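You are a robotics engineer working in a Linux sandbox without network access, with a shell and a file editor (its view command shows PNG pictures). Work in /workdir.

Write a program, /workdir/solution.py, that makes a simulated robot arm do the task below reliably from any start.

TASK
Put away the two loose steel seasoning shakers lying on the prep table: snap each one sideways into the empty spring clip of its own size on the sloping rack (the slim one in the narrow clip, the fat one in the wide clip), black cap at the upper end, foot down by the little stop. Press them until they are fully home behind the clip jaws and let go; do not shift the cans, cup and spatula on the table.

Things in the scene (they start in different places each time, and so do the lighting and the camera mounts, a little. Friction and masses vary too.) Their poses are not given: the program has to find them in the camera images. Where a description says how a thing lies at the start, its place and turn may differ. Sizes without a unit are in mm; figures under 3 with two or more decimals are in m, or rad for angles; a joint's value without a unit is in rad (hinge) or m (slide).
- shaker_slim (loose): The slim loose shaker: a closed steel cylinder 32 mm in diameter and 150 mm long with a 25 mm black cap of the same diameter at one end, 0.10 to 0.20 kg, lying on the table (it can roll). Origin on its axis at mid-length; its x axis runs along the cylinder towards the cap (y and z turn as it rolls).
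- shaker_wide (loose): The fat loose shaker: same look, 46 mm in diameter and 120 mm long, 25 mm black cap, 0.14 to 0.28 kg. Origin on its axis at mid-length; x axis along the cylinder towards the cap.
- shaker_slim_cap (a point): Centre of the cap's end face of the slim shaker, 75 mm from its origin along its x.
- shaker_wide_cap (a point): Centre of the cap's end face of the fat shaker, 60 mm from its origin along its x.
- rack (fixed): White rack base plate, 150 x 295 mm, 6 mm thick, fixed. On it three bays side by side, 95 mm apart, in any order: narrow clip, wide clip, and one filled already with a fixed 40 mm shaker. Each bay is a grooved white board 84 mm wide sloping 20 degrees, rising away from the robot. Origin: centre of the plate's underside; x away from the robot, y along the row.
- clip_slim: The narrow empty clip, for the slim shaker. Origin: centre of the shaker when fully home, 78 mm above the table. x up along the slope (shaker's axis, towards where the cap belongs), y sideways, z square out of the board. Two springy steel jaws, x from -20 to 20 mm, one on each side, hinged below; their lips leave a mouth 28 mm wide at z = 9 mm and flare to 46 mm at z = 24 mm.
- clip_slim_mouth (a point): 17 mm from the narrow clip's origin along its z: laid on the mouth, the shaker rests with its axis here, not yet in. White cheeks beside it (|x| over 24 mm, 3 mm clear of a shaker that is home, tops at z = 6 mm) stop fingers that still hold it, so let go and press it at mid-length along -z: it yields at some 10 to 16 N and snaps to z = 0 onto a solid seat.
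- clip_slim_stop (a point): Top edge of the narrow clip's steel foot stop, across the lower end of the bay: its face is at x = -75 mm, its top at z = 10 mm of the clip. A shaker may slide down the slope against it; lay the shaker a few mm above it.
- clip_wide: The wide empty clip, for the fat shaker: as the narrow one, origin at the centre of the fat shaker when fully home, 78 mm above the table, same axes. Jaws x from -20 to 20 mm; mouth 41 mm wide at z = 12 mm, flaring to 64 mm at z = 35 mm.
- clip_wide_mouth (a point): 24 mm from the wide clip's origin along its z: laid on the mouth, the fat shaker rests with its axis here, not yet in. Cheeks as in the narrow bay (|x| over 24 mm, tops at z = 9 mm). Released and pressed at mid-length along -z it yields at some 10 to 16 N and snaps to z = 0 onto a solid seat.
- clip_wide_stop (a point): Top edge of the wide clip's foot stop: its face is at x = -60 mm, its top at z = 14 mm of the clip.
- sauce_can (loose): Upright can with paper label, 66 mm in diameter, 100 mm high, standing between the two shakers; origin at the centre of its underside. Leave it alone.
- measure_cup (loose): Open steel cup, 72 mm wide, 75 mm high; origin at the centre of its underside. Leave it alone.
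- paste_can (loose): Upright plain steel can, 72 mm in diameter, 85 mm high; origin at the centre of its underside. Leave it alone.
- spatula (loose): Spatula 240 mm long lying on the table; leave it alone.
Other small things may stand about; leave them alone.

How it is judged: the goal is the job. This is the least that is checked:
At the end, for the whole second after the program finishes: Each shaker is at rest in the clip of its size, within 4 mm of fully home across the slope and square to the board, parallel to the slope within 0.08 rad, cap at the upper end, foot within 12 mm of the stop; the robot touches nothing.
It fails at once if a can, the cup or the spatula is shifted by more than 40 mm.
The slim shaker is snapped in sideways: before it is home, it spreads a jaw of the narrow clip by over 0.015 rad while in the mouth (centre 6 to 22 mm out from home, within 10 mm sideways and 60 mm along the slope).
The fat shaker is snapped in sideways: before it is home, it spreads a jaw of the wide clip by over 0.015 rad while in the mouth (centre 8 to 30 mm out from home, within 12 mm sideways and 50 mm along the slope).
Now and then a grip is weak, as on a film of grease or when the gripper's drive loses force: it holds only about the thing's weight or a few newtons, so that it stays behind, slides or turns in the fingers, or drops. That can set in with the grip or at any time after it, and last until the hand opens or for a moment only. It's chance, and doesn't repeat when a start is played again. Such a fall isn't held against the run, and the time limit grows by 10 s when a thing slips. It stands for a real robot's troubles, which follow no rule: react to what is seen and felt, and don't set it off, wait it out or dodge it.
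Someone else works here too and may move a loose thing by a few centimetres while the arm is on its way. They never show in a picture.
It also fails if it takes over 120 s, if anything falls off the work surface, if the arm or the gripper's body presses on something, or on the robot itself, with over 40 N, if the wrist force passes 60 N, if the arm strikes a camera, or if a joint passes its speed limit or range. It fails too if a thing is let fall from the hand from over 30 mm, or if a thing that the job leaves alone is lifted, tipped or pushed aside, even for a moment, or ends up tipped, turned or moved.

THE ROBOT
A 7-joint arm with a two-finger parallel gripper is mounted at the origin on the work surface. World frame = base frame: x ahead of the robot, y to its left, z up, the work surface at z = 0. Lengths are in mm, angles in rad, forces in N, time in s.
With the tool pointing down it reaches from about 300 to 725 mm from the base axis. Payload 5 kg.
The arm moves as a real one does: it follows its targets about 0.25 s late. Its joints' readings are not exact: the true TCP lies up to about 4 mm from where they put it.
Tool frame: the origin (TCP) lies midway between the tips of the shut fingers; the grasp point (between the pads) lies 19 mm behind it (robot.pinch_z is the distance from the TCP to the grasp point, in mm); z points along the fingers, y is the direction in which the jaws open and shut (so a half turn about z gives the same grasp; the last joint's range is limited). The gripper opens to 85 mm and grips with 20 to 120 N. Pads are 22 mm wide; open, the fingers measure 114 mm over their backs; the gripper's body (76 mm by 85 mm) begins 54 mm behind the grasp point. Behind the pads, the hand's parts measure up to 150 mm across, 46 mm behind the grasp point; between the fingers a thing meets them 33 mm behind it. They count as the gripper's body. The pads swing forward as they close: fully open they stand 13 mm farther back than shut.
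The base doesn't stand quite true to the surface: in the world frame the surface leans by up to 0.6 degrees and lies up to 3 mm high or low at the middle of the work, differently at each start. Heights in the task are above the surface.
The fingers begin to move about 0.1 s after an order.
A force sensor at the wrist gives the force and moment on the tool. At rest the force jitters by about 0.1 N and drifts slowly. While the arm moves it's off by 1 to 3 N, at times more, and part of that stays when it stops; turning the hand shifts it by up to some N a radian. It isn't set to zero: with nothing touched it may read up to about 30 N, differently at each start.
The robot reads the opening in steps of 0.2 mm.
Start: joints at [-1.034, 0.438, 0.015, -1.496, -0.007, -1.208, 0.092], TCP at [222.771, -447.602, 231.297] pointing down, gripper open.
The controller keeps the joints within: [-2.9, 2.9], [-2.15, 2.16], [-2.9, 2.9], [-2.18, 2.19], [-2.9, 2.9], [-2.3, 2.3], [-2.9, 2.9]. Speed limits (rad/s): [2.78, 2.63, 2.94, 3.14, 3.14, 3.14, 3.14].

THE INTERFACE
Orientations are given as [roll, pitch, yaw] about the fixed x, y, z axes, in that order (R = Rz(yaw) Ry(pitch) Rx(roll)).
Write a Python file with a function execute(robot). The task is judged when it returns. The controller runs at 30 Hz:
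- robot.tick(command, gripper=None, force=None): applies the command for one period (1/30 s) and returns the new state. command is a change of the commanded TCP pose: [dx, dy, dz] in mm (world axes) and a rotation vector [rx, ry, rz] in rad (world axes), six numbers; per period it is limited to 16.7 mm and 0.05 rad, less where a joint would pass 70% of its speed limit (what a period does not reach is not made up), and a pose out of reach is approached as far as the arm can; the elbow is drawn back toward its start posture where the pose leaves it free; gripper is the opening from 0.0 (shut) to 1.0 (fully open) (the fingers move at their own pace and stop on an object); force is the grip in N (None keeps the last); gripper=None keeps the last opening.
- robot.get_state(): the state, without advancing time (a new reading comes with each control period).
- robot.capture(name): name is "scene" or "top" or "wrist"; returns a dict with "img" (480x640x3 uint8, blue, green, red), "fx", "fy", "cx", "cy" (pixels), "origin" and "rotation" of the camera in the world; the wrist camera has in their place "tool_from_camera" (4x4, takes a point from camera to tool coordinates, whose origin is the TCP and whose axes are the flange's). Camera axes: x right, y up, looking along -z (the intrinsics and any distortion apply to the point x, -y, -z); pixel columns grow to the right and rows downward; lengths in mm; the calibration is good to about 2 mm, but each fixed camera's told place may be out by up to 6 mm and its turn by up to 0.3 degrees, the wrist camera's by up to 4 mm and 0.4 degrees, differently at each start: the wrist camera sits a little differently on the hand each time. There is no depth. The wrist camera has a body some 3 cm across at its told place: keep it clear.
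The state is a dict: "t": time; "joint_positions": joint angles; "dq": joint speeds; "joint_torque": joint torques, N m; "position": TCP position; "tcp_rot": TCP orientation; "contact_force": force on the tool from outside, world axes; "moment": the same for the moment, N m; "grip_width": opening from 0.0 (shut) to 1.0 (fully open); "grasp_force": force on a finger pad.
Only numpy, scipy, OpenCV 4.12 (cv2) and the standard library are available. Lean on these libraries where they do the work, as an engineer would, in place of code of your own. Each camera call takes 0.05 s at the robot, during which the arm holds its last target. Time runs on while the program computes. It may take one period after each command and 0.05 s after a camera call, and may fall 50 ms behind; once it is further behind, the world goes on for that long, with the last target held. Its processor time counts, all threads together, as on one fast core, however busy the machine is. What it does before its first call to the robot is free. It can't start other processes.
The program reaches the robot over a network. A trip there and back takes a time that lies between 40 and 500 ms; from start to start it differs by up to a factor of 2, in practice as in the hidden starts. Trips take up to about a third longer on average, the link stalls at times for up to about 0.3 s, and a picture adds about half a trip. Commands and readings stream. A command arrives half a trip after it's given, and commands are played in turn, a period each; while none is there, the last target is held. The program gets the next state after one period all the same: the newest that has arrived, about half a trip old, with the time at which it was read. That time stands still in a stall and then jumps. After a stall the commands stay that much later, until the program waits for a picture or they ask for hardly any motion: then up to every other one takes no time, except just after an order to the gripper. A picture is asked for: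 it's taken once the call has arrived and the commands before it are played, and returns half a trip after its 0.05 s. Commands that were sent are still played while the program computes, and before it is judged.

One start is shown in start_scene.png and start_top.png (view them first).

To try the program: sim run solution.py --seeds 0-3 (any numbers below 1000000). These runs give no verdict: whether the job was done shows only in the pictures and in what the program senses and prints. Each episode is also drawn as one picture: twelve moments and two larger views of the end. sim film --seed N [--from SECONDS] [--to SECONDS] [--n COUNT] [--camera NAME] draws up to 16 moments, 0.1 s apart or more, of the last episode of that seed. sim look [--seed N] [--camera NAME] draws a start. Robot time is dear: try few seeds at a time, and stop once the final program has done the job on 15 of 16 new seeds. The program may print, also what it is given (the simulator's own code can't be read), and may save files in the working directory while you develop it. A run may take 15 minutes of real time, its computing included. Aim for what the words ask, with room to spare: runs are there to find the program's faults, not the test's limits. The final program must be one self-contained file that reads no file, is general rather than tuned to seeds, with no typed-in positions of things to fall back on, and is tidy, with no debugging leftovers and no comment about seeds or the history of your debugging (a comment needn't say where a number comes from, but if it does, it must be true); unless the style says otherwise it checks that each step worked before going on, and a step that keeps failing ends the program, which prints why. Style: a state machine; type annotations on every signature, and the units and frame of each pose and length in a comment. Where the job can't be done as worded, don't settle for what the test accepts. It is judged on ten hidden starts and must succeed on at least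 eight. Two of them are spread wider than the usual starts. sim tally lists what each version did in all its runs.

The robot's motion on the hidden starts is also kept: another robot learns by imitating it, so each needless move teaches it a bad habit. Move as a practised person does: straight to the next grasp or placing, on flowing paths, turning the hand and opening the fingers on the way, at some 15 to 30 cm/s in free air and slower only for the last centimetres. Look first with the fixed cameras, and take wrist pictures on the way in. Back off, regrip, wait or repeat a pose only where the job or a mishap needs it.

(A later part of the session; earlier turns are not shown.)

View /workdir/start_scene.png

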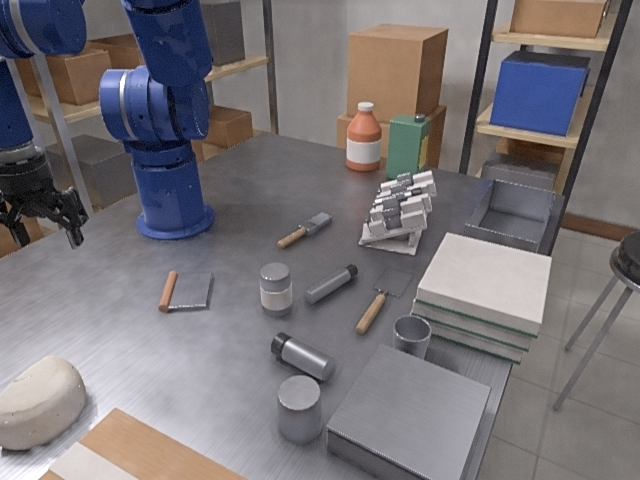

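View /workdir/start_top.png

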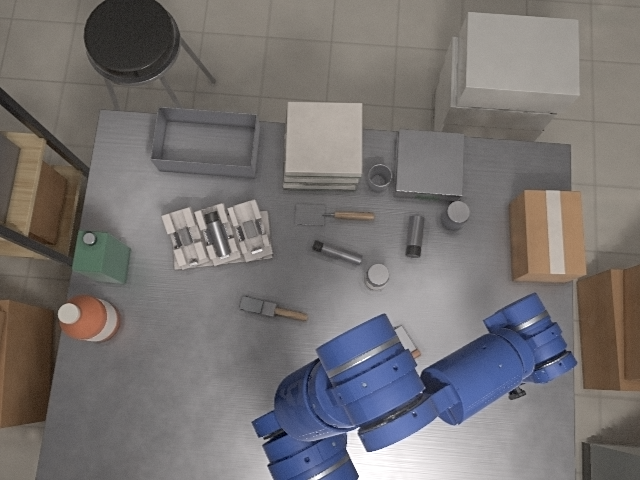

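```bash
cd /workdir; cat > p1.py <<'E'
"""Snap two loose shakers into the spring clips of a sloping rack.

Lengths are in mm, angles in rad, forces in N, times in s, unless a comment says otherwise.
Frames:
  world  the robot's base: x ahead, y left, z up.
  tool   origin at the TCP, z along the fingers, y along the jaws' travel, camera on the +x side.
  clip   origin at the centre of a shaker that is home, x up the slope, z out of the board.
"""
from __future__ import annotations

import itertools
from dataclasses import dataclass, replace
from enum import Enum, auto
from typing import Any, Callable, Sequence

import cv2
import numpy as np
from scipy.optimize import least_squares
from scipy.spatial.transform import Rotation

Array = np.ndarray
cv2.setNumThreads(1)
RNG = np.random.default_rng(0)
UP = np.array([0.0, 0.0, 1.0])


# ---------------------------------------------------------------------------- things

@dataclass(frozen=True)
class Size:
    """A shaker and its bay. Lengths in mm; heights are z in the clip frame."""
    name: str
    radius: float
    length: float
    mouth: float      # height of the axis when the shaker lies on the mouth
    cheek: float      # height of the cheeks' tops
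    stop: float       # height of the foot stop's top
    flare: float      # height of the jaws' upper edges
    flare_y: float    # half the distance between those edges


SLIM = Size("slim", 16.0, 150.0, 17.0, 6.0, 10.0, 24.0, 23.6)
WIDE = Size("wide", 23.0, 120.0, 24.0, 9.0, 14.0, 35.0, 32.8)
FILLED = Size("filled", 20.0, 130.0, 21.0, 7.5, 12.0, 30.0, 28.8)
CAP = 29.0                    # mm: the black cap with the dark groove under it
SLOPE = np.radians(20.0)
BAY_PITCH = 95.0              # mm between bays
CLIP_HEIGHT = 78.0            # mm, clip origin above the table
CANS = ((33.0, 100.0), (36.0, 85.0), (36.0, 75.0))       # radius and height, mm
WORK_AREA = (200.0, 820.0, -620.0, 620.0)                # x from, to, y from, to; mm, world
STROKE = 85.0                 # mm, the gripper's full opening


@dataclass(frozen=True)
class Pose:
    """A frame: position in mm and rotation matrix, in the world unless said otherwise."""
    p: Array
    rot: Array

    def apply(self, local: Array | Sequence[float]) -> Array:
        """Points of this frame (mm) in the parent frame."""
        return np.asarray(local, float) @ self.rot.T + self.p

    def local(self, points: Array) -> Array:
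        """Points of the parent frame (mm) in this frame."""
        return (points - self.p) @ self.rot

    def shifted(self, x: float = 0.0, y: float = 0.0, z: float = 0.0) -> Pose:
        """The frame moved along its own axes, mm."""
        return Pose(self.apply([x, y, z]), self.rot)


@dataclass(frozen=True)
class Cylinder:
    """Centre in mm and unit axis (towards the cap or the top), in the world unless said otherwise."""
    centre: Array
    axis: Array
    radius: float
    length: float

    def seen_from(self, frame: Pose) -> Cylinder:
        return replace(self, centre=frame.local(self.centre), axis=self.axis @ frame.rot)

    def carried_by(self, frame: Pose) -> Cylinder:
        return replace(self, centre=frame.apply(self.centre), axis=frame.rot @ self.axis)

    def distance(self, points: Array) -> Array:
        """Signed distance in mm of points from the surface."""
        offset = points - self.centre
        along = offset @ self.axis
        radial = np.linalg.norm(offset - along[..., None] * self.axis, axis=-1)
        return box_distance(np.stack([np.abs(along) - self.length / 2, radial - self.radius], -1))


@dataclass(frozen=True)
class Rack:
    """Middle clip's origin (mm, world), headings of the rack and of its bays, bays from right to left."""
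    centre: Array
    row_yaw: float
    bay_yaw: float
    order: tuple[Size, ...]

    def clip(self, size: Size) -> Pose:
        side = heading(self.row_yaw + np.pi / 2) * BAY_PITCH * (self.order.index(size) - 1)
        return Pose(self.centre + side, slope_rotation(self.bay_yaw))

    def distance(self, points: Array) -> Array:
        """Signed distance in mm of world points from the solid under the cheeks' tops."""
        bays = [np.abs(self.clip(size).local(points) - [-3.0, 0.0, size.cheek - 60.0]) - [85.0, 44.0, 60.0]
                for size in self.order]
        plate = np.abs(Pose(self.centre * [1, 1, 0], turn("z", self.row_yaw)).local(points)) - [80.0, 150.0, 6.0]
        return box_distance(np.stack(bays + [plate])).min(0)


def box_distance(excess: Array) -> Array:
    """Signed distance from a box, given how far a point exceeds each half size."""
    return np.linalg.norm(np.maximum(excess, 0.0), axis=-1) + np.minimum(excess.max(-1), 0.0)


def unit(v: Array) -> Array:
    return v / (np.linalg.norm(v, axis=-1, keepdims=True) + 1e-9)


def wrap(angle: float) -> float:
    return (angle + np.pi) % (2 * np.pi) - np.pi


def turn(axes: str, angles: float | Array | Sequence[float]) -> Array:
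    return Rotation.from_euler(axes, angles).as_matrix()


def heading(yaw: float | Array, rise: float | Array = 0.0) -> Array:
    """Unit vectors with the given heading and rise above the horizontal."""
    return np.stack([np.cos(yaw) * np.cos(rise), np.sin(yaw) * np.cos(rise), np.sin(rise) + 0 * yaw], -1)


def yaw_of(v: Array) -> float:
    return float(np.arctan2(v[1], v[0]))


def slope_rotation(yaw: float | Array) -> Array:
    """Rotation matrices of clip frames with the given headings."""
    return np.stack([heading(yaw, SLOPE), heading(yaw + np.pi / 2), heading(yaw, SLOPE + np.pi / 2)], -1)


def pad_setback(opening: float) -> float:
    """How far behind the TCP the finger tips stand at an opening, mm."""
    return 57.3 - float(np.sqrt(57.5 ** 2 - (opening / 2 - 5.6) ** 2))


# ---------------------------------------------------------------------------- pictures

class View:
    """A picture with its camera (pose in mm; x right, y up, looking along -z) and its edge maps."""

    def __init__(self, shot: dict[str, Any], camera: Pose, blur: float, hidden: Sequence[Array] = ()) -> None:
        """blur is in pixels; hidden lists the corners (mm) of convex bodies that block the view."""
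        self.origin = camera.p
        self.focal = shot["fx"]
        intrinsics = np.array([[shot["fx"], 0, shot["cx"]], [0, shot["fy"], shot["cy"]], [0, 0, 1]])
        self.matrix = intrinsics @ np.diag([1.0, -1.0, -1.0]) @ camera.rot.T
        self.clear = np.ones(shot["img"].shape[:2], np.float32)
        for corners in hidden:
            cv2.fillConvexPoly(self.clear, cv2.convexHull(self.project(corners).astype(np.int32)), 0.0)
        colour = cv2.GaussianBlur(shot["img"].astype(np.float32), (0, 0), blur) + 12.0
        blue, green, red = cv2.split(colour)
        self.tone = cv2.log((blue + green + red) / 3)
        self.warmth = cv2.log((green + red) / (2 * blue))
        gx, gy = (cv2.Sobel(self.tone, cv2.CV_32F, i, 1 - i, scale=1 / 8) * self.clear for i in (1, 0))
        self.gradient = cv2.merge([gx, gy])
        power = gx * gx + gy * gy + (0.03 / blur) ** 2
        self.grain = cv2.merge([(gx * gx - gy * gy) / power, 2 * gx * gy / power])
        self.fields: dict[float, Array] = {}

    def project(self, points: Array) -> Array:
        q = (points - self.origin) @ self.matrix.T
        return q[..., :2] / np.maximum(q[..., 2:], 1.0)

    def sample(self, image: Array, pixels: Array) -> Array:
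        """Values of an image at an (n, m, 2) array of pixels; zero outside."""
        return cv2.remap(image, pixels.astype(np.float32), None, cv2.INTER_LINEAR)

    def normals(self, points: Array, tangents: Array) -> tuple[Array, Array]:
        """Pixels of edge points, and the edges' unit normals in the picture."""
        pixels = self.project(points)
        along = unit(self.project(points + tangents) - pixels)
        return pixels, along[..., ::-1] * [-1.0, 1.0]

    def edge_support(self, points: Array, tangents: Array, reach: float) -> Array:
        """How well picture edges within about `reach` pixels line up with (n, m, 3) model edge points."""
        if reach not in self.fields:
            width = 2 * int(5 * reach) + 5
            near = cv2.GaussianBlur(self.grain, (0, 0), reach)
            self.fields[reach] = (near - cv2.blur(self.grain, (width, width))) * self.clear[..., None]
        pixels, n = self.normals(points, tangents)
        field = self.sample(self.fields[reach], pixels)
        return field[..., 0] * (n[..., 0] ** 2 - n[..., 1] ** 2) + field[..., 1] * 2 * n[..., 0] * n[..., 1]

    def plan(self, image: Array, area: Sequence[float], z: float, step: float) -> tuple[Array, Array, Array]:
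        """Lay an image on the plane at height z: its values, where it is visible, and the grid's points."""
        x, y = np.meshgrid(np.arange(area[0], area[1], step), np.arange(area[2], area[3], step), indexing="ij")
        grid = np.stack([x, y, np.full_like(x, z)], -1)
        pixels = self.project(grid)
        return self.sample(image, pixels), self.sample(self.clear, pixels) > 0.99, grid


def peaks(score: Array, count: int, spacing: int) -> tuple[Array, ...]:
    """Indices of the highest local maxima of a map, at least `spacing` cells apart."""
    score = score.astype(np.float32)
    found = []
    for _ in range(count):
        column, row = cv2.minMaxLoc(score)[3]
        found.append((row, column))
        cv2.circle(score, (column, row), spacing, -1e3, -1)
    return tuple(np.array(found).T)


def climb(score: Callable[[Array], Array], starts: Array, spread: Sequence[float],
          rounds: int, trials: int) -> tuple[Array, Array]:
    """Improve each row of parameters by a shrinking random search; returns rows and scores, best first."""
    best, rows = starts, np.arange(len(starts))
    for i in range(rounds):
        steps = RNG.normal(size=(len(starts), trials, len(spread))) * spread * 0.65 ** i
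        steps[:, 0] = 0.0
        tried = best[:, None] + steps
        scores = score(tried.reshape(-1, len(spread))).reshape(len(starts), trials)
        best, value = tried[rows, scores.argmax(1)], scores.max(1)
    ranking = np.argsort(-value)
    return best[ranking], value[ranking]


def fit_edges(view: View, model: Callable[[Array], tuple[Array, Array]], start: Array, slack: Sequence[float],
              reaches: Sequence[int], polarity: Array | None = None) -> tuple[Array, float]:
    """Least-squares fit of a model's edge points to the strongest edges across them.

    slack is how far each parameter is expected to stray, reaches the search width of each pass in pixels,
    polarity the sign of each edge (0: either). Returns the parameters and the share of points on an edge.
    """
    params, share = start, 0.0
    for reach in reaches:
        pixels, normal = view.normals(*model(params))
        offsets = np.arange(-reach, reach + 0.1, 0.25)
        across = pixels[:, None] + offsets[:, None] * normal[:, None]
        slope = (view.sample(view.gradient, across) * normal[:, None]).sum(-1)
        sign = np.zeros((len(pixels), 1)) if polarity is None else polarity[:, None]
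        strength = np.where(sign == 0, np.abs(slope), slope * sign)
        pick = (strength * np.exp(-0.5 * (offsets / reach) ** 2)).argmax(1)
        weight = np.clip(strength[np.arange(len(pick)), pick] / 0.04, 0, 1) * (pick % (len(offsets) - 1) != 0)
        target = pixels + offsets[pick, None] * normal

        def misses(x: Array) -> Array:
            return ((view.project(model(x)[0]) - target) * normal).sum(-1)

        def residuals(x: Array) -> Array:
            miss = misses(x) / (0.25 * reach)
            return np.r_[0.5 * weight * np.sign(miss) * np.sqrt(np.log1p(miss ** 2)), (x - start) / slack]

        params = least_squares(residuals, params, x_scale=slack, method="lm", max_nfev=8 * len(start) + 8).x
        visible = view.sample(view.clear, pixels[None])[0] > 0.5
        share = float(((np.abs(misses(params)) < 1.5) & (weight > 0.3)).sum() / max(visible.sum(), 20))
    return params, share


def segments(ends: Sequence[tuple[Sequence[float], Sequence[float]]], step: float) -> tuple[Array, Array]:
    """Points about `step` mm apart on line segments, and their tangents."""
    points, tangents = [], []
    for a, b in np.array(ends, float):
        count = max(2, round(np.linalg.norm(b - a) / step))
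        points.append(a + (b - a) * ((np.arange(count) + 0.5) / count)[:, None])
        tangents.append(np.tile(unit(b - a), (count, 1)))
    return np.vstack(points), np.vstack(tangents)


def dark_spots(view: View, area: Sequence[float], z: float, count: int) -> Array:
    """World points (mm) at height z that might be black caps."""
    tone, visible, grid = view.plan(view.tone, area, z, 3.0)
    tone[~visible] = np.median(tone[visible]) if visible.any() else 0.0
    tone = cv2.morphologyEx(cv2.GaussianBlur(tone, (0, 0), 1.0), cv2.MORPH_CLOSE, np.ones((4, 4)))
    depth = cv2.morphologyEx(tone, cv2.MORPH_BLACKHAT, cv2.getStructuringElement(cv2.MORPH_ELLIPSE, (21, 21)))
    return grid[peaks(cv2.GaussianBlur(depth, (0, 0), 2.5), count, 9)]


# ---------------------------------------------------------------------------- cylinders

def cylinder_points(eye: Array, centre: Array, axis: Array, radius: float,
                    along: Array, around: Array, scale: Array | float = 1.0) -> tuple[Array, Array]:
    """Points on (n, 3) cylinders and their tangents round the axis.

    along is in mm from the centre; around is 0 facing the eye and +-1 on the outline.
    """
    to_eye = eye - centre
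    to_eye = to_eye - (to_eye * axis).sum(-1, keepdims=True) * axis
    distance = np.linalg.norm(to_eye, axis=-1, keepdims=True)
    front = (to_eye / distance)[:, None]
    side = np.cross(axis[:, None], front)
    angle = (np.arccos(np.minimum(radius / distance, 0.9)) * around)[..., None]
    cos, sin = np.cos(angle), np.sin(angle)
    radial = (cos * front + sin * side) * (radius * np.reshape(scale, (-1, 1)))
    return centre[:, None] + along[:, None] * axis[:, None] + radial, cos * side - sin * front


def shaker_edges(eye: Array, centre: Array, axis: Array, size: Size, n: int) -> tuple[Array, Array]:
    """Outline of shakers: 2 n points on either side, and n each on the foot, the cap's rim and its end."""
    half, arc = size.length / 2, np.linspace(-0.7, 0.7, n)
    run = np.linspace(-half + 4, half - 4, 2 * n)
    facing = ((eye - centre) * axis).sum(-1, keepdims=True)
    along = np.r_[run, run, np.full(n, -half), np.full(n, half - CAP), np.full(n, half)]
    around = np.tile(np.r_[np.ones(2 * n), -np.ones(2 * n), arc, arc, arc], (len(centre), 1))
    around[:, 6 * n:] += 2.1 * (facing > half)      # a black end face shows only its far rim
    scale = np.r_[np.ones(4 * n), np.full(n, 0.94), np.ones(n), np.full(n, 0.94)]
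    points, tangents = cylinder_points(eye, centre, axis, size.radius, along, around, scale)
    tangents[:, :4 * n] = axis[:, None]
    return points, tangents


def shaker_score(view: View, centre: Array, axis: Array, size: Size, reach: float) -> Array:
    """Evidence for shakers at (n, 3) poses: an outline, and a cap darker than the body and its surroundings."""
    edges = view.edge_support(*shaker_edges(view.origin, centre, axis, size, 5), reach).mean(1)
    half, wide = size.length / 2, 1.0 + 6.0 / size.radius
    cap = [(half - s, a, 1.0) for s in (5, 13, 21) for a in (-0.55, -0.2, 0.2, 0.55)]
    body = [(half - s, a, 1.0) for s in (36, 50) for a in (-0.45, -0.15, 0.15, 0.45)]
    ring = [(half - s, a, wide) for s in (-6, 6, 18) for a in (-1.0, 1.0)] + [(half + 9, a, 1.0) for a in (-0.4, 0.4)]
    pixels = view.project(cylinder_points(view.origin, centre, axis, size.radius, *np.array(cap + body + ring).T)[0])
    tone, seen = view.sample(view.tone, pixels), view.sample(view.clear, pixels)
    dark, steel, outside = ((tone * seen)[:, part].sum(1) / (seen[:, part].sum(1) + 1e-6)
                            for part in (slice(0, 12), slice(12, 20), slice(20, 28)))
    contrast = np.tanh((steel - dark) / 0.7) * np.tanh(np.maximum(outside - dark, 0.0) / 0.7)
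    return edges + 0.25 * contrast * (seen[:, :12].min(1) > 0.5)


def lying(params: Array, size: Size) -> tuple[Array, Array]:
    """Centres and axes of shakers on the table, from rows of cap x, cap y (mm, world) and heading."""
    axis = heading(params[:, 2])
    cap = np.c_[params[:, :2], np.full(len(params), size.radius)]
    return cap - axis * (size.length - CAP) / 2, axis


def search_table(view: View, size: Size, spots: Array, reach: float, keep: int) -> tuple[Array, Array]:
    """The best lying poses (see `lying`) with the cap near one of the spots, and their scores."""
    def score(params: Array, width: float) -> Array:
        return shaker_score(view, *lying(params, size), size, width)

    rows = np.array([(x, y, yaw) for x, y, _ in spots for yaw in np.arange(0, 2 * np.pi, 0.13)])
    rows = rows[np.argsort(-score(rows, 2 * reach))[:4 * keep]]
    rows, _ = climb(lambda p: score(p, 2 * reach), rows, (4.0, 4.0, 0.07), 2, 24)
    return climb(lambda p: score(p, reach), rows[:keep], (2.5, 2.5, 0.04), 4, 24)


def find_shaker(views: Sequence[View], size: Size, rack: Rack, spots: Sequence[Array]) -> list[tuple[float, Cylinder]]:
    """Candidates for a shaker on the table, with the evidence of both fixed cameras."""
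    found = []
    for view, other, near in zip(views, views[::-1], spots):
        rows, scores = search_table(view, size, near, 0.8, 6)
        for row, score in zip(rows, scores):
            centre, axis = (v[0] for v in lying(row[None], size))
            if rack.distance(centre) > 0 and score > 0.6 * scores[0]:
                _, second = climb(lambda p: shaker_score(other, *lying(p, size), size, 0.8),
                                  row[None], (5.0, 5.0, 0.03), 3, 50)
                found.append((score + max(second[0], 0.0), Cylinder(centre, axis, size.radius, size.length)))
    return sorted(found, key=lambda item: -item[0])


def fit_shaker(view: View, guess: Cylinder, size: Size, height_slack: float, rise_slack: float) -> tuple[Cylinder, float]:
    """Refine a shaker's pose in a wrist picture; returns it and the share of its outline that was found."""
    def model(x: Array) -> tuple[Array, Array]:
        points, tangents = shaker_edges(view.origin, x[None, :3], heading(x[3], x[4])[None], size, 12)
        return points[0], tangents[0]

    start = np.r_[guess.centre, yaw_of(guess.axis), np.arcsin(guess.axis[2])]
    x, share = fit_edges(view, model, start, (8.0, 8.0, height_slack, 0.1, rise_slack), (7, 4, 3))
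    return replace(guess, centre=x[:3], axis=heading(x[3], x[4])), share


def can_score(view: View, places: Array, radius: float, height: float, reach: float) -> Array:
    """Evidence for an upright can at (n, 2) world places: its rim, its sides and its foot."""
    rim, side, foot = np.linspace(-2.0, 2.0, 20), np.linspace(-0.35, 0.35, 3) * height, np.linspace(-0.7, 0.7, 4)
    along = np.r_[np.full(20, height / 2), side, side, np.full(4, -height / 2)]
    around = np.r_[rim, np.ones(3), -np.ones(3), foot]
    centre = np.c_[places, np.full(len(places), height / 2)]
    points, tangents = cylinder_points(view.origin, centre, np.tile(UP, (len(places), 1)), radius, along, around)
    tangents[:, 20:26] = UP
    return view.edge_support(points, tangents, reach).mean(1)


def rim_spots(view: View, area: Sequence[float], radius: float, height: float, count: int) -> Array:
    """World places (mm) at which a view from above shows a ring like a can's rim."""
    tone, visible, grid = view.plan(view.tone, area, height, 3.0)
    gx, gy = (cv2.Sobel(tone, cv2.CV_32F, i, 1 - i, scale=1 / 8) for i in (1, 0))
    weight = cv2.erode(visible.astype(np.float32), None) / (gx * gx + gy * gy + 0.03 ** 2)
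    x, y = np.meshgrid(*[np.arange(-15.0, 16.0)] * 2)
    ring, angle = np.exp(-0.5 * (np.hypot(x, y) - radius / 3.0) ** 2), 2 * np.arctan2(y, x)
    votes = (cv2.filter2D((gx * gx - gy * gy) * weight, -1, ring * np.cos(angle))
             + cv2.filter2D(2 * gx * gy * weight, -1, ring * np.sin(angle)))
    return grid[peaks(votes, count, 12)][:, :2]


def find_cans(top: View, scene: View) -> list[Cylinder]:
    """The cans and the cup, as far as the fixed cameras show them."""
    found = []
    spots = rim_spots(top, WORK_AREA, 35.0, 87.0, 6)
    for radius, height in CANS:
        places, scores = climb(lambda p: can_score(top, p, radius, height, 0.8), spots, (3.0, 3.0), 3, 20)
        for place, score in zip(places, scores):
            second = climb(lambda p: can_score(scene, p, radius, height, 0.8), place[None], (5.0, 5.0), 3, 30)
            middle = np.r_[(place + second[0][0]) / 2, height / 2]
            found.append((score + second[1][0], Cylinder(middle, UP, radius, height)))
    cans: list[Cylinder] = []
    for score, can in sorted(found, key=lambda item: -item[0]):
        if score > 0.3 and all(np.linalg.norm((can.centre - c.centre)[:2]) > 55 for c in cans):
            cans.append(can)
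            print("can", score, can)
    return cans


# ---------------------------------------------------------------------------- the rack

def bay_edges(size: Size, step: float) -> tuple[Array, Array]:
    """Edge points (mm, clip frame) of a bay's cheek tops, jaws, stop and seat."""
    def rectangle(x0: float, x1: float, y0: float, y1: float, z: float) -> list[Any]:
        corners = [(x0, y0, z), (x1, y0, z), (x1, y1, z), (x0, y1, z)]
        return list(zip(corners, corners[1:] + corners[:1]))

    half, inner, seat = size.length / 2, size.radius + 3.4, 0.66 * size.radius
    ends = rectangle(-half - 6, -half, -seat, seat, size.stop)
    for s in (-1, 1):
        ends += rectangle(24.3, 79.7, s * inner, s * 41.6, size.cheek)
        ends += rectangle(-half + 1.3, -24.3, s * inner, s * 41.6, size.cheek)
        ends.append(((-20, s * size.flare_y, size.flare), (20, s * size.flare_y, size.flare)))
    if size is not FILLED:
        ends += rectangle(-25, 25, -seat, seat, -size.radius)
    return segments(ends, step)


def bay_patches(size: Size) -> Array:
    """Rows of x, y, z (mm, clip frame) and how light the bay is there: 1 white, -1 steel, less for black."""
    r, half = size.radius, size.length / 2
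    rows = [(x, s * y, size.cheek, 1.0) for x in (30, 45, 60, 74, -32, 6 - half) for y in (r + 7, 37) for s in (-1, 1)]
    rows += [(x, s * (size.flare_y - 4), size.flare - 6, -1.0) for x in (-14, 0, 14) for s in (-1, 1)]
    if size is FILLED:
        rows += [(x, y, r - 3, -2.5) for x in (42, 50, 58) for y in (-11, 0, 11)]
        rows += [(x, y, r - 3, -0.7) for x in (-52, -35, -10, 15) for y in (-12, 12)]
    else:
        rows += [(x, y * r, -r, -1.0) for x in (-18, 0, 18) for y in (-0.45, 0, 0.45)]
        rows += [(x, y * r, -r - 6, 0.6) for x in (42, 55, 68, -36) for y in (-0.4, 0.4)]
    return np.array(rows)


def place_bays(params: Array, parts: Sequence[Array], points: bool = True) -> Array:
    """Clip-frame points (or directions) of the three bays in the world, for rows of x, y, z, row yaw, bay yaw."""
    rot = slope_rotation(params[:, 4]).transpose(0, 2, 1)
    side = heading(params[:, 3] + np.pi / 2) * BAY_PITCH
    return np.concatenate([part @ rot + points * (params[:, :3] + (i - 1) * side)[:, None]
                           for i, part in enumerate(parts)], 1)


BAY_EDGES = {size: bay_edges(size, 16.0) for size in (SLIM, WIDE, FILLED)}
FINE_BAY_EDGES = {size: bay_edges(size, 7.0) for size in (SLIM, WIDE, FILLED)}
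BAY_PATCHES = {size: bay_patches(size) for size in (SLIM, WIDE, FILLED)}


def rack_score(view: View, params: Array, order: Sequence[Size], reach: float | None) -> Array:
    """Evidence for racks (see `place_bays`): the pattern of light and dark and, given a reach, the edges."""
    pixels = view.project(place_bays(params, [BAY_PATCHES[size][:, :3] for size in order]))
    light = np.concatenate([BAY_PATCHES[size][:, 3] for size in order])
    seen = view.sample(view.clear, pixels) + 1e-6
    score = np.zeros(len(params))
    for image, expected in ((view.tone, light), (view.warmth, np.sign(light))):
        a, b = (seen * (v - (v * seen).sum(1, keepdims=True) / seen.sum(1, keepdims=True))
                for v in (view.sample(image, pixels), expected))
        score += 0.25 * (unit(a) * unit(b)).sum(1)
    if reach is None:
        return score
    points, tangents = zip(*[BAY_EDGES[size] for size in order])
    return score + view.edge_support(place_bays(params, points), place_bays(params, tangents, False), reach).mean(1)


def find_rack(top: View) -> tuple[Rack, float]:
    """The rack in the top picture, hung on the cap of the shaker that is in it already, and its score."""
    found = []
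    spots = dark_spots(top, WORK_AREA, CLIP_HEIGHT + 30.0, 10)
    for order in itertools.permutations((SLIM, WIDE, FILLED)):
        rows = []
        for spot, veer, skew in itertools.product(spots, np.arange(-0.7, 0.71, 0.1), (-0.2, 0.0, 0.2)):
            rows.append((*spot[:2], CLIP_HEIGHT, yaw_of(spot) + veer + skew, yaw_of(spot) + veer))
        rows = np.array(rows)
        rows[:, :3] -= (43.0 * heading(rows[:, 4])
                        + heading(rows[:, 3] + np.pi / 2) * BAY_PITCH * (order.index(FILLED) - 1))
        rows = rows[np.argsort(-rack_score(top, rows, order, None))[:3]]
        rows, scores = climb(lambda p: rack_score(top, p, order, None), rows, (5, 5, 0, 0.06, 0.06), 3, 30)
        found.append((scores[0], rows[0], order))
    racks = []
    for _, row, order in sorted(found, key=lambda item: -item[0])[:3]:
        rows, scores = climb(lambda p: rack_score(top, p, order, 0.8), row[None], (2.5, 2.5, 0, 0.025, 0.035), 5, 40)
        racks.append((Rack(rows[0, :3], rows[0, 3], rows[0, 4], order), float(scores[0])))
    print([round(r[1],2) for r in racks])
    return max(racks, key=lambda item: item[1])


def fit_rack(view: View, rack: Rack, orders: Sequence[tuple[Size, ...]]) -> tuple[Rack, float]:
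    """Refine the rack in a wrist picture, trying each order of bays; returns it and the share of edges found."""
    start = np.r_[rack.centre, rack.row_yaw, rack.bay_yaw]
    found = []
    for order in orders:
        rows, _ = climb(lambda p: rack_score(view, p, order, 4.0), start[None], (7, 7, 2, 0.02, 0.02), 3, 70)
        rows, scores = climb(lambda p: rack_score(view, p, order, 1.5), rows, (1.5, 1.5, 2.5, 0.012, 0.012), 4, 40)
        found.append((scores[0], rows[0], order))
    print([round(r[0],2) for r in found])
    _, start, order = max(found, key=lambda item: item[0])
    points, tangents = zip(*[FINE_BAY_EDGES[size] for size in order])
    x, share = fit_edges(view, lambda p: (place_bays(p[None], points)[0], place_bays(p[None], tangents, False)[0]),
                         start, (5.0, 5.0, 5.0, 0.03, 0.03), (5, 3, 2))
    return Rack(x[:3], x[3], x[4], order), share


# ---------------------------------------------------------------------------- the hand

def hand_boxes(opening: float) -> list[tuple[Array, Array]]:
    """The hand at an opening as boxes: lowest and highest corner, mm, tool frame."""
    y, tip = opening / 2, -pad_setback(opening)
    right = [((-11.0, y, tip - 38), (11.0, y + 8, tip)),
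             ((-8.0, y, tip - 45), (8.0, y + 15, tip - 10)),
             ((-19.5, y - 5, tip - 58), (19.5, y + 16, tip - 37)),
             ((-14.0, y, tip - 70), (14.0, y + 33, tip - 44)),
             ((-19.5, min(y - 5, 6.0), -110.0), (19.5, y + 5, tip - 52)),
             ((-14.0, y, -115.0), (14.0, max(y + 28, 66.0), tip - 60))]
    boxes = [(np.array(low), np.array(high)) for low, high in right]
    boxes += [(low * [1, -1, 1], high * [1, -1, 1]) for low, high in boxes]
    return boxes + [(np.array([-38.0, -42.5, -130.0]), np.array([38.0, 42.5, -73.0]))]


def hand_corners(opening: float, margin: float = 0.0) -> Array:
    """The corners of the hand's boxes, grown by a margin: (boxes, 8, 3), mm, tool frame."""
    return np.array([list(itertools.product(*zip(np.minimum(a, b) - margin, np.maximum(a, b) + margin)))
                     for a, b in hand_boxes(opening)])


def calibrate_wrist(shot: dict[str, Any], opening: float) -> Pose:
    """The wrist camera in the tool frame (mm), shifted so that the black pads appear where they are."""
    told = Pose(shot["tool_from_camera"][:3, 3], shot["tool_from_camera"][:3, :3])
    view = View(shot, told, 1.0)
    y, tip = opening / 2, -pad_setback(opening)
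    points, tangents = segments([((8, -y, tip), (-8, -y, tip)), ((-11, -y, tip - 4), (-11, -y, tip - 24)),
                                 ((-8, y, tip), (8, y, tip)), ((-11, y, tip - 20), (-11, y, tip - 4)),
                                 ((11, y, tip), (11, y + 6, tip))], 1.0)

    def score(shifts: Array) -> Array:
        pixels, normal = view.normals(points - shifts[:, None], tangents)
        inside, outside = (view.sample(view.tone, pixels + s * normal) for s in (3.0, -3.0))
        return np.tanh(outside - inside).mean(1)

    grid = np.array(list(itertools.product(np.arange(-7.0, 7.1, 1.4), repeat=3)))
    shift, share = fit_edges(view, lambda x: (points - x, tangents), grid[score(grid).argmax()],
                             (3.0, 3.0, 3.0), (6, 3), -np.ones(len(points)))
    print("wrist", shift.round(1), share)
    return Pose(told.p + shift, told.rot) if share > 0.5 else told


def fixed_view(shot: dict[str, Any]) -> View:
    return View(shot, Pose(np.asarray(shot["origin"]), turn("xyz", shot["rotation"])), 0.7)


def wrist_view(shot: dict[str, Any], mount: Pose, tool: Pose, opening: float) -> View:
    camera = Pose(tool.apply(mount.p), tool.rot @ mount.rot)
    return View(shot, camera, 1.3, tool.apply(hand_corners(opening, 1.5)))
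E
cat > t1.py <<'E'
import time,sys,glob
from u import load
from p1 import *
np.set_printoptions(precision=2,suppress=True)
def dots(im,v,P,col,k=1,off=(0,0)):
    for u in v.project(P.reshape(-1,3)): cv2.circle(im,tuple(np.round((u-off+.5)*k-.5).astype(int).tolist()),1,col,-1)
if __name__=='__main__':
  A=[]
  for i in range(16):
    d=load(f'cap{i}'); t=[time.process_time()]; print('--',i)
    top,sc=fixed_view(d['top']),fixed_view(d['scene']); t.append(time.process_time())
    rack,s=find_rack(top); t.append(time.process_time())
    cans=find_cans(top,sc); t.append(time.process_time())
    spots=[dark_spots(v,WORK_AREA,28,10) for v in (top,sc)]
    sh=[find_shaker((top,sc),z,rack,spots) for z in (SLIM,WIDE)]; t.append(time.process_time())
    m=calibrate_wrist(d['wrist'],85); t.append(time.process_time())
    print(rack.centre,round(rack.row_yaw,2),round(rack.bay_yaw,2),[o.name for o in rack.order],np.diff(t))
    for c in sh:
        print([ (round(float(s),2),x.centre[:2].round().tolist()) for j,(s,x) in enumerate(c) if all(np.linalg.norm(x.centre-y.centre)>30 for _,y in c[:j])])
    im=cv2.resize(d['top']['img'][130:330,130:530],None,fx=1.6,fy=1.6,interpolation=cv2.INTER_CUBIC); o=(130,130)
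    for z,col in((SLIM,(0,0,255)),(WIDE,(0,255,0)),(FILLED,(255,0,0))): dots(im,top,rack.clip(z).apply(BAY_EDGES[z][0]),col,1.6,o)
    for z,col,c in zip((SLIM,WIDE),((0,0,255),(0,255,0)),sh):
        c=c[0][1]; dots(im,top,shaker_edges(top.origin,c.centre[None],c.axis[None],z,5)[0],col,1.6,o)
    for c in cans: dots(im,top,c.centre+[0,0,c.length/2]+heading(np.arange(0,6.3,.4))*c.radius,(0,255,255),1.6,o)
    A.append(im)
  A+=[A[0]*0]*2
  cv2.imwrite('m.png',np.vstack([np.hstack(A[i:i+3]) for i in range(0,18,3)]))
E
OMP_NUM_THREADS=1 python3 t1.py | sed 's/np.float64//g; s/Cylinder(centre=array//; s/axis=array(\[0., 0., 1.\]),//'
```

View /workdir/m.png

```text
-- 0
[0.88, 0.74, 0.36]
can 0.6833951337218529 ([ 641.09, -412.12,   50.  ]),  radius=33.0, length=100.0)
can 0.6331725655260966 ([ 470.33, -164.43,   50.  ]),  radius=33.0, length=100.0)
can 0.5240759013999432 ([ 681.51, -233.1 ,   37.5 ]),  radius=36.0, length=75.0)
can 0.4317934659955658 ([503.38, 202.82,  37.5 ]),  radius=36.0, length=75.0)
can 0.3611161743870826 ([581.14, 344.77,  42.5 ]),  radius=36.0, length=85.0)
can 0.3244535598229098 ([ 335.53, -233.92,   37.5 ]),  radius=36.0, length=75.0)
wrist [ 0.8 -2.1  3.8] 0.9324324324324325
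[536.06 329.33  78.  ] 0.2 0.4 ['slim', 'wide', 'filled'] [0.02 0.08 0.04 0.16 0.02]
[(0.77, [447.0, 76.0]), (0.73, [394.0, -386.0]), (0.43, [525.0, 555.0]), (0.4, [414.0, 43.0])]
[(0.91, [393.0, -398.0]), (0.55, [459.0, 49.0]), (0.44, [429.0, 31.0])]
-- 1
[0.74, 0.6, 0.33]
can 0.6418502487514601 ([ 715.07, -458.93,   50.  ]),  radius=33.0, length=100.0)
can 0.5208830098803929 ([ 516.53, -234.53,   50.  ]),  radius=33.0, length=100.0)
can 0.39459532221613147 ([ 662.02, -235.7 ,   37.5 ]),  radius=36.0, length=75.0)
can 0.3532446172772829 ([487.53, 283.43,  50.  ]),  radius=33.0, length=100.0)
can 0.3043103040470907 ([ 634.73, -299.18,   37.5 ]),  radius=36.0, length=75.0)
wrist [ 1.1 -1.3  1.6] 0.8783783783783784
[542.17 323.05  78.  ] 0.24 0.44 ['wide', 'slim', 'filled'] [0.01 0.07 0.03 0.15 0.01]
[(0.82, [555.0, -85.0]), (0.51, [589.0, -31.0])]
[(0.49, [658.0, -76.0]), (0.47, [611.0, 476.0]), (0.31, [222.0, -363.0])]
-- 2
[0.81, 0.69, 0.55]
can 0.5670982888828375 ([ 669.11, -416.56,   37.5 ]),  radius=36.0, length=75.0)
can 0.5006708069610095 ([543.41, 209.3 ,  42.5 ]),  radius=36.0, length=85.0)
can 0.4130372914710041 ([ 647.06, -223.82,   50.  ]),  radius=33.0, length=100.0)
can 0.4082138456310928 ([ 584.44, -122.78,   37.5 ]),  radius=36.0, length=75.0)
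can 0.37774304284527427 ([631.97, 281.32,  50.  ]),  radius=33.0, length=100.0)
wrist [0.2 1.7 2.8] 0.918918918918919
[584.27 261.4   78.  ] 0.58 0.78 ['filled', 'slim', 'wide'] [0.01 0.07 0.03 0.14 0.01]
[(0.99, [548.0, -353.0]), (0.68, [442.0, -95.0]), (0.48, [456.0, -6.0]), (0.46, [513.0, -414.0])]
[(0.84, [461.0, -90.0]), (0.46, [540.0, -51.0]), (0.4, [571.0, -394.0]), (0.33, [542.0, -413.0])]
-- 3
[0.79, 0.67, 0.39]
can 0.6242009770460921 ([ 695.25, -460.71,   50.  ]),  radius=33.0, length=100.0)
can 0.5408000077176974 ([ 474.57, -233.91,   50.  ]),  radius=33.0, length=100.0)
can 0.4844768588386303 ([ 656.1 , -229.66,   37.5 ]),  radius=36.0, length=75.0)
wrist [-1.7 -1.   4.1] 0.918918918918919
[443.01 264.25  78.  ] 0.43 0.64 ['filled', 'wide', 'slim'] [0.01 0.07 0.03 0.14 0.02]
[(0.93, [461.0, -390.0]), (0.62, [602.0, -136.0]), (0.37, [406.0, -423.0]), (0.3, [427.0, 555.0])]
[(0.75, [586.0, -125.0]), (0.41, [809.0, 480.0]), (0.32, [439.0, 545.0])]
-- 4
[0.84, 0.71, 0.57]
can 0.7369528471569391 ([ 668.64, -383.56,   50.  ]),  radius=33.0, length=100.0)
can 0.6141451817482964 ([ 432.85, -226.59,   50.  ]),  radius=33.0, length=100.0)
can 0.43744520025126155 ([497.74, 209.23,  50.  ]),  radius=33.0, length=100.0)
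can 0.3096298589638977 ([ 662.24, -223.07,   42.5 ]),  radius=36.0, length=85.0)
wrist [-1.9 -0.9 -0.9] 0.9054054054054054
[534.46 321.26  78.  ] 0.23 0.42 ['slim', 'filled', 'wide'] [0.01 0.07 0.03 0.16 0.02]
[(0.96, [498.0, -357.0]), (0.61, [440.0, -37.0]), (0.44, [404.0, -373.0])]
[(0.77, [436.0, -53.0]), (0.62, [495.0, -128.0]), (0.61, [497.0, -371.0])]
-- 5
[0.84, 0.73, 0.55]
can 0.6009809582849382 ([ 683.95, -484.67,   50.  ]),  radius=33.0, length=100.0)
can 0.5815633375379647 ([ 445.54, -168.79,   50.  ]),  radius=33.0, length=100.0)
can 0.3443603771069699 ([ 683.05, -379.95,   37.5 ]),  radius=36.0, length=75.0)
wrist [-1.2 -2.1  5.1] 0.9324324324324325
[468.83 321.67  78.  ] 0.35 0.55 ['wide', 'filled', 'slim'] [0.01 0.07 0.03 0.15 0.02]
[(0.83, [604.0, 62.0]), (0.6, [400.0, -299.0])]
[(0.92, [419.0, -304.0]), (0.59, [600.0, 40.0]), (0.45, [562.0, 388.0]), (0.36, [394.0, -279.0])]
-- 6
[0.88, 0.75, 0.58]
can 0.6701205822628946 ([ 447.15, -191.16,   50.  ]),  radius=33.0, length=100.0)
can 0.5018859093550578 ([ 656.9 , -400.37,   42.5 ]),  radius=36.0, length=85.0)
can 0.4328023883664992 ([509.79, 256.38,  37.5 ]),  radius=36.0, length=75.0)
can 0.4264964963526329 ([ 643.47, -228.96,   37.5 ]),  radius=36.0, length=75.0)
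can 0.41687272940916814 ([596.72, 315.37,  50.  ]),  radius=33.0, length=100.0)
wrist [-4.4 -1.8  0.4] 0.918918918918919
[524.11 385.04  78.  ] 0.31 0.51 ['wide', 'filled', 'slim'] [0.01 0.07 0.03 0.15 0.02]
[(0.86, [495.0, -15.0]), (0.81, [376.0, -309.0]), (0.81, [607.0, 30.0]), (0.63, [527.0, 64.0])]
[(0.92, [370.0, -290.0]), (0.7, [403.0, -203.0]), (0.65, [600.0, 15.0])]
-- 7
[0.8, 0.64, 0.5]
can 0.5707930375161756 ([ 438.52, -171.94,   50.  ]),  radius=33.0, length=100.0)
can 0.4940763608724951 ([ 676.18, -250.76,   42.5 ]),  radius=36.0, length=85.0)
can 0.4808710643057381 ([ 684.3 , -463.23,   50.  ]),  radius=33.0, length=100.0)
can 0.3862175987216984 ([519.37, 165.19,  50.  ]),  radius=33.0, length=100.0)
wrist [-1.1  0.2  3.1] 0.918918918918919
[550.94 280.99  78.  ] 0.29 0.49 ['slim', 'filled', 'wide'] [0.01 0.07 0.03 0.14 0.02]
[(0.82, [532.0, 10.0]), (0.4, [516.0, 532.0])]
[(0.93, [484.0, -279.0])]
-- 8
[0.78, 0.67, 0.51]
can 0.44914499934457797 ([ 675.32, -271.54,   37.5 ]),  radius=36.0, length=75.0)
can 0.44172980102441783 ([ 649.4 , -423.83,   50.  ]),  radius=33.0, length=100.0)
can 0.37929308482739493 ([507.2 , 125.27,  37.5 ]),  radius=36.0, length=75.0)
can 0.3063610477388486 ([459.76, 192.54,  50.  ]),  radius=33.0, length=100.0)
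wrist [-0.6  0.5  2.6] 0.918918918918919
[506.4  227.58  78.  ] 0.51 0.71 ['slim', 'wide', 'filled'] [0.01 0.07 0.03 0.16 0.02]
[(0.78, [519.0, -270.0]), (0.75, [520.0, -57.0]), (0.36, [423.0, 540.0]), (0.33, [378.0, 490.0])]
[(1.01, [530.0, -48.0]), (0.66, [581.0, 31.0]), (0.58, [543.0, -284.0]), (0.3, [432.0, 512.0]), (0.21, [453.0, 469.0])]
-- 9
[0.82, 0.67, 0.35]
can 0.6779302932810232 ([ 656.29, -389.8 ,   50.  ]),  radius=33.0, length=100.0)
can 0.5428837076495405 ([ 563.88, -166.58,   50.  ]),  radius=33.0, length=100.0)
can 0.4714359332332407 ([ 670.67, -224.67,   37.5 ]),  radius=36.0, length=75.0)
can 0.4335993440214584 ([582.66, 203.41,  37.5 ]),  radius=36.0, length=75.0)
can 0.32980691214902125 ([500.15, 351.91,  42.5 ]),  radius=36.0, length=85.0)
wrist [-1.4 -2.4  2.9] 0.9324324324324325
[575.68 330.85  78.  ] 0.51 0.71 ['wide', 'filled', 'slim'] [0.01 0.07 0.03 0.15 0.01]
[(1.0, [541.0, -295.0]), (0.83, [584.0, -2.0]), (0.64, [652.0, -11.0]), (0.55, [547.0, -73.0])]
[(1.11, [584.0, -12.0]), (0.66, [533.0, -314.0]), (0.49, [566.0, -74.0])]
-- 10
[0.82, 0.69, 0.58]
can 0.4336085661554251 ([443.81, 204.39,  42.5 ]),  radius=36.0, length=85.0)
can 0.3841538296460736 ([437.59, 265.42,  50.  ]),  radius=33.0, length=100.0)
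can 0.34785579059968924 ([ 629.26, -389.8 ,   37.5 ]),  radius=36.0, length=75.0)
can 0.3336459869814731 ([ 659.36, -290.41,   37.5 ]),  radius=36.0, length=75.0)
wrist [ 1.6 -2.   0.5] 0.918918918918919
[480.85 308.92  78.  ] 0.22 0.41 ['wide', 'slim', 'filled'] [0.01 0.07 0.03 0.16 0.02]
[(0.96, [425.0, -449.0]), (0.65, [480.0, -100.0]), (0.61, [344.0, -491.0])]
[(0.93, [464.0, -97.0])]
-- 11
[0.85, 0.72, 0.57]
can 0.7139366711108969 ([ 677.55, -416.21,   50.  ]),  radius=33.0, length=100.0)
can 0.6532333852454022 ([ 520.9 , -206.16,   50.  ]),  radius=33.0, length=100.0)
can 0.46691226393599294 ([ 668.33, -264.99,   37.5 ]),  radius=36.0, length=75.0)
can 0.39900384944452727 ([524.39, 205.77,  50.  ]),  radius=33.0, length=100.0)
can 0.3685123372885445 ([429.27, 154.42,  50.  ]),  radius=33.0, length=100.0)
wrist [0.9 1.6 0.5] 0.918918918918919
[475.5  190.37  78.  ] 0.26 0.45 ['wide', 'slim', 'filled'] [0.01 0.07 0.03 0.15 0.01]
[(0.7, [450.0, -88.0]), (0.52, [650.0, -409.0]), (0.42, [695.0, -380.0]), (0.4, [471.0, 386.0])]
[(0.81, [562.0, -387.0]), (0.62, [632.0, -330.0])]
-- 12
[0.83, 0.71, 0.56]
can 0.4784882575914447 ([ 682.05, -216.56,   37.5 ]),  radius=36.0, length=75.0)
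can 0.4546485807009182 ([ 659.59, -378.16,   37.5 ]),  radius=36.0, length=75.0)
can 0.3284361590345268 ([ 651.93, -153.58,   50.  ]),  radius=33.0, length=100.0)
can 0.3016192619855547 ([ 400.87, -585.91,   50.  ]),  radius=33.0, length=100.0)
wrist [-2.7 -0.5  4.7] 0.918918918918919
[536.8  336.63  78.  ] 0.27 0.47 ['slim', 'filled', 'wide'] [0.01 0.07 0.03 0.15 0.02]
[(0.83, [568.0, 45.0]), (0.67, [489.0, -257.0]), (0.52, [513.0, 545.0])]
[(0.94, [498.0, -263.0]), (0.47, [241.0, -308.0])]
-- 13
[0.79, 0.66, 0.35]
can 0.6288599744558969 ([466.33, -57.8 ,  50.  ]),  radius=33.0, length=100.0)
can 0.5000793731781341 ([ 694.82, -419.36,   50.  ]),  radius=33.0, length=100.0)
can 0.446927107448769 ([ 678.68, -181.56,   37.5 ]),  radius=36.0, length=75.0)
can 0.3894185365638342 ([456.74, 245.98,  50.  ]),  radius=33.0, length=100.0)
can 0.32461643746176944 ([488.39, 156.96,  50.  ]),  radius=33.0, length=100.0)
wrist [-1.4 -2.8  3.4] 0.9459459459459459
[511.08 290.31  78.  ] 0.31 0.5 ['slim', 'wide', 'filled'] [0.01 0.08 0.03 0.16 0.02]
[(0.87, [421.0, -334.0]), (0.62, [451.0, -152.0]), (0.46, [423.0, 604.0]), (0.37, [380.0, -29.0])]
[(0.78, [455.0, -165.0]), (0.42, [460.0, -236.0])]
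-- 14
[0.87, 0.71, 0.57]
can 0.4663201081796844 ([ 650.56, -237.41,   50.  ]),  radius=33.0, length=100.0)
can 0.4165786950177226 ([ 679.57, -452.57,   42.5 ]),  radius=36.0, length=85.0)
wrist [-1.8  2.8  4.4] 0.9054054054054054
[525.55 394.94  78.  ] 0.22 0.41 ['slim', 'wide', 'filled'] [0.01 0.07 0.03 0.15 0.01]
[(0.83, [462.0, -410.0]), (0.59, [442.0, 97.0]), (0.44, [545.0, -372.0])]
[(0.83, [466.0, 88.0]), (0.48, [467.0, -394.0])]
-- 15
[0.87, 0.71, 0.59]
can 0.6760666811705358 ([ 667.68, -375.05,   50.  ]),  radius=33.0, length=100.0)
can 0.48826806361287867 ([ 658.22, -274.07,   37.5 ]),  radius=36.0, length=75.0)
can 0.37494742256606817 ([ 605.02, -242.52,   42.5 ]),  radius=36.0, length=85.0)
wrist [-0.  -2.1  3.6] 0.7972972972972973
[559.83 240.14  78.  ] 0.54 0.75 ['filled', 'slim', 'wide'] [0.01 0.07 0.03 0.13 0.02]
[(0.64, [492.0, -14.0]), (0.4, [668.0, -322.0]), (0.3, [688.0, 166.0])]
[(0.88, [512.0, -431.0]), (0.47, [635.0, -267.0])]
```

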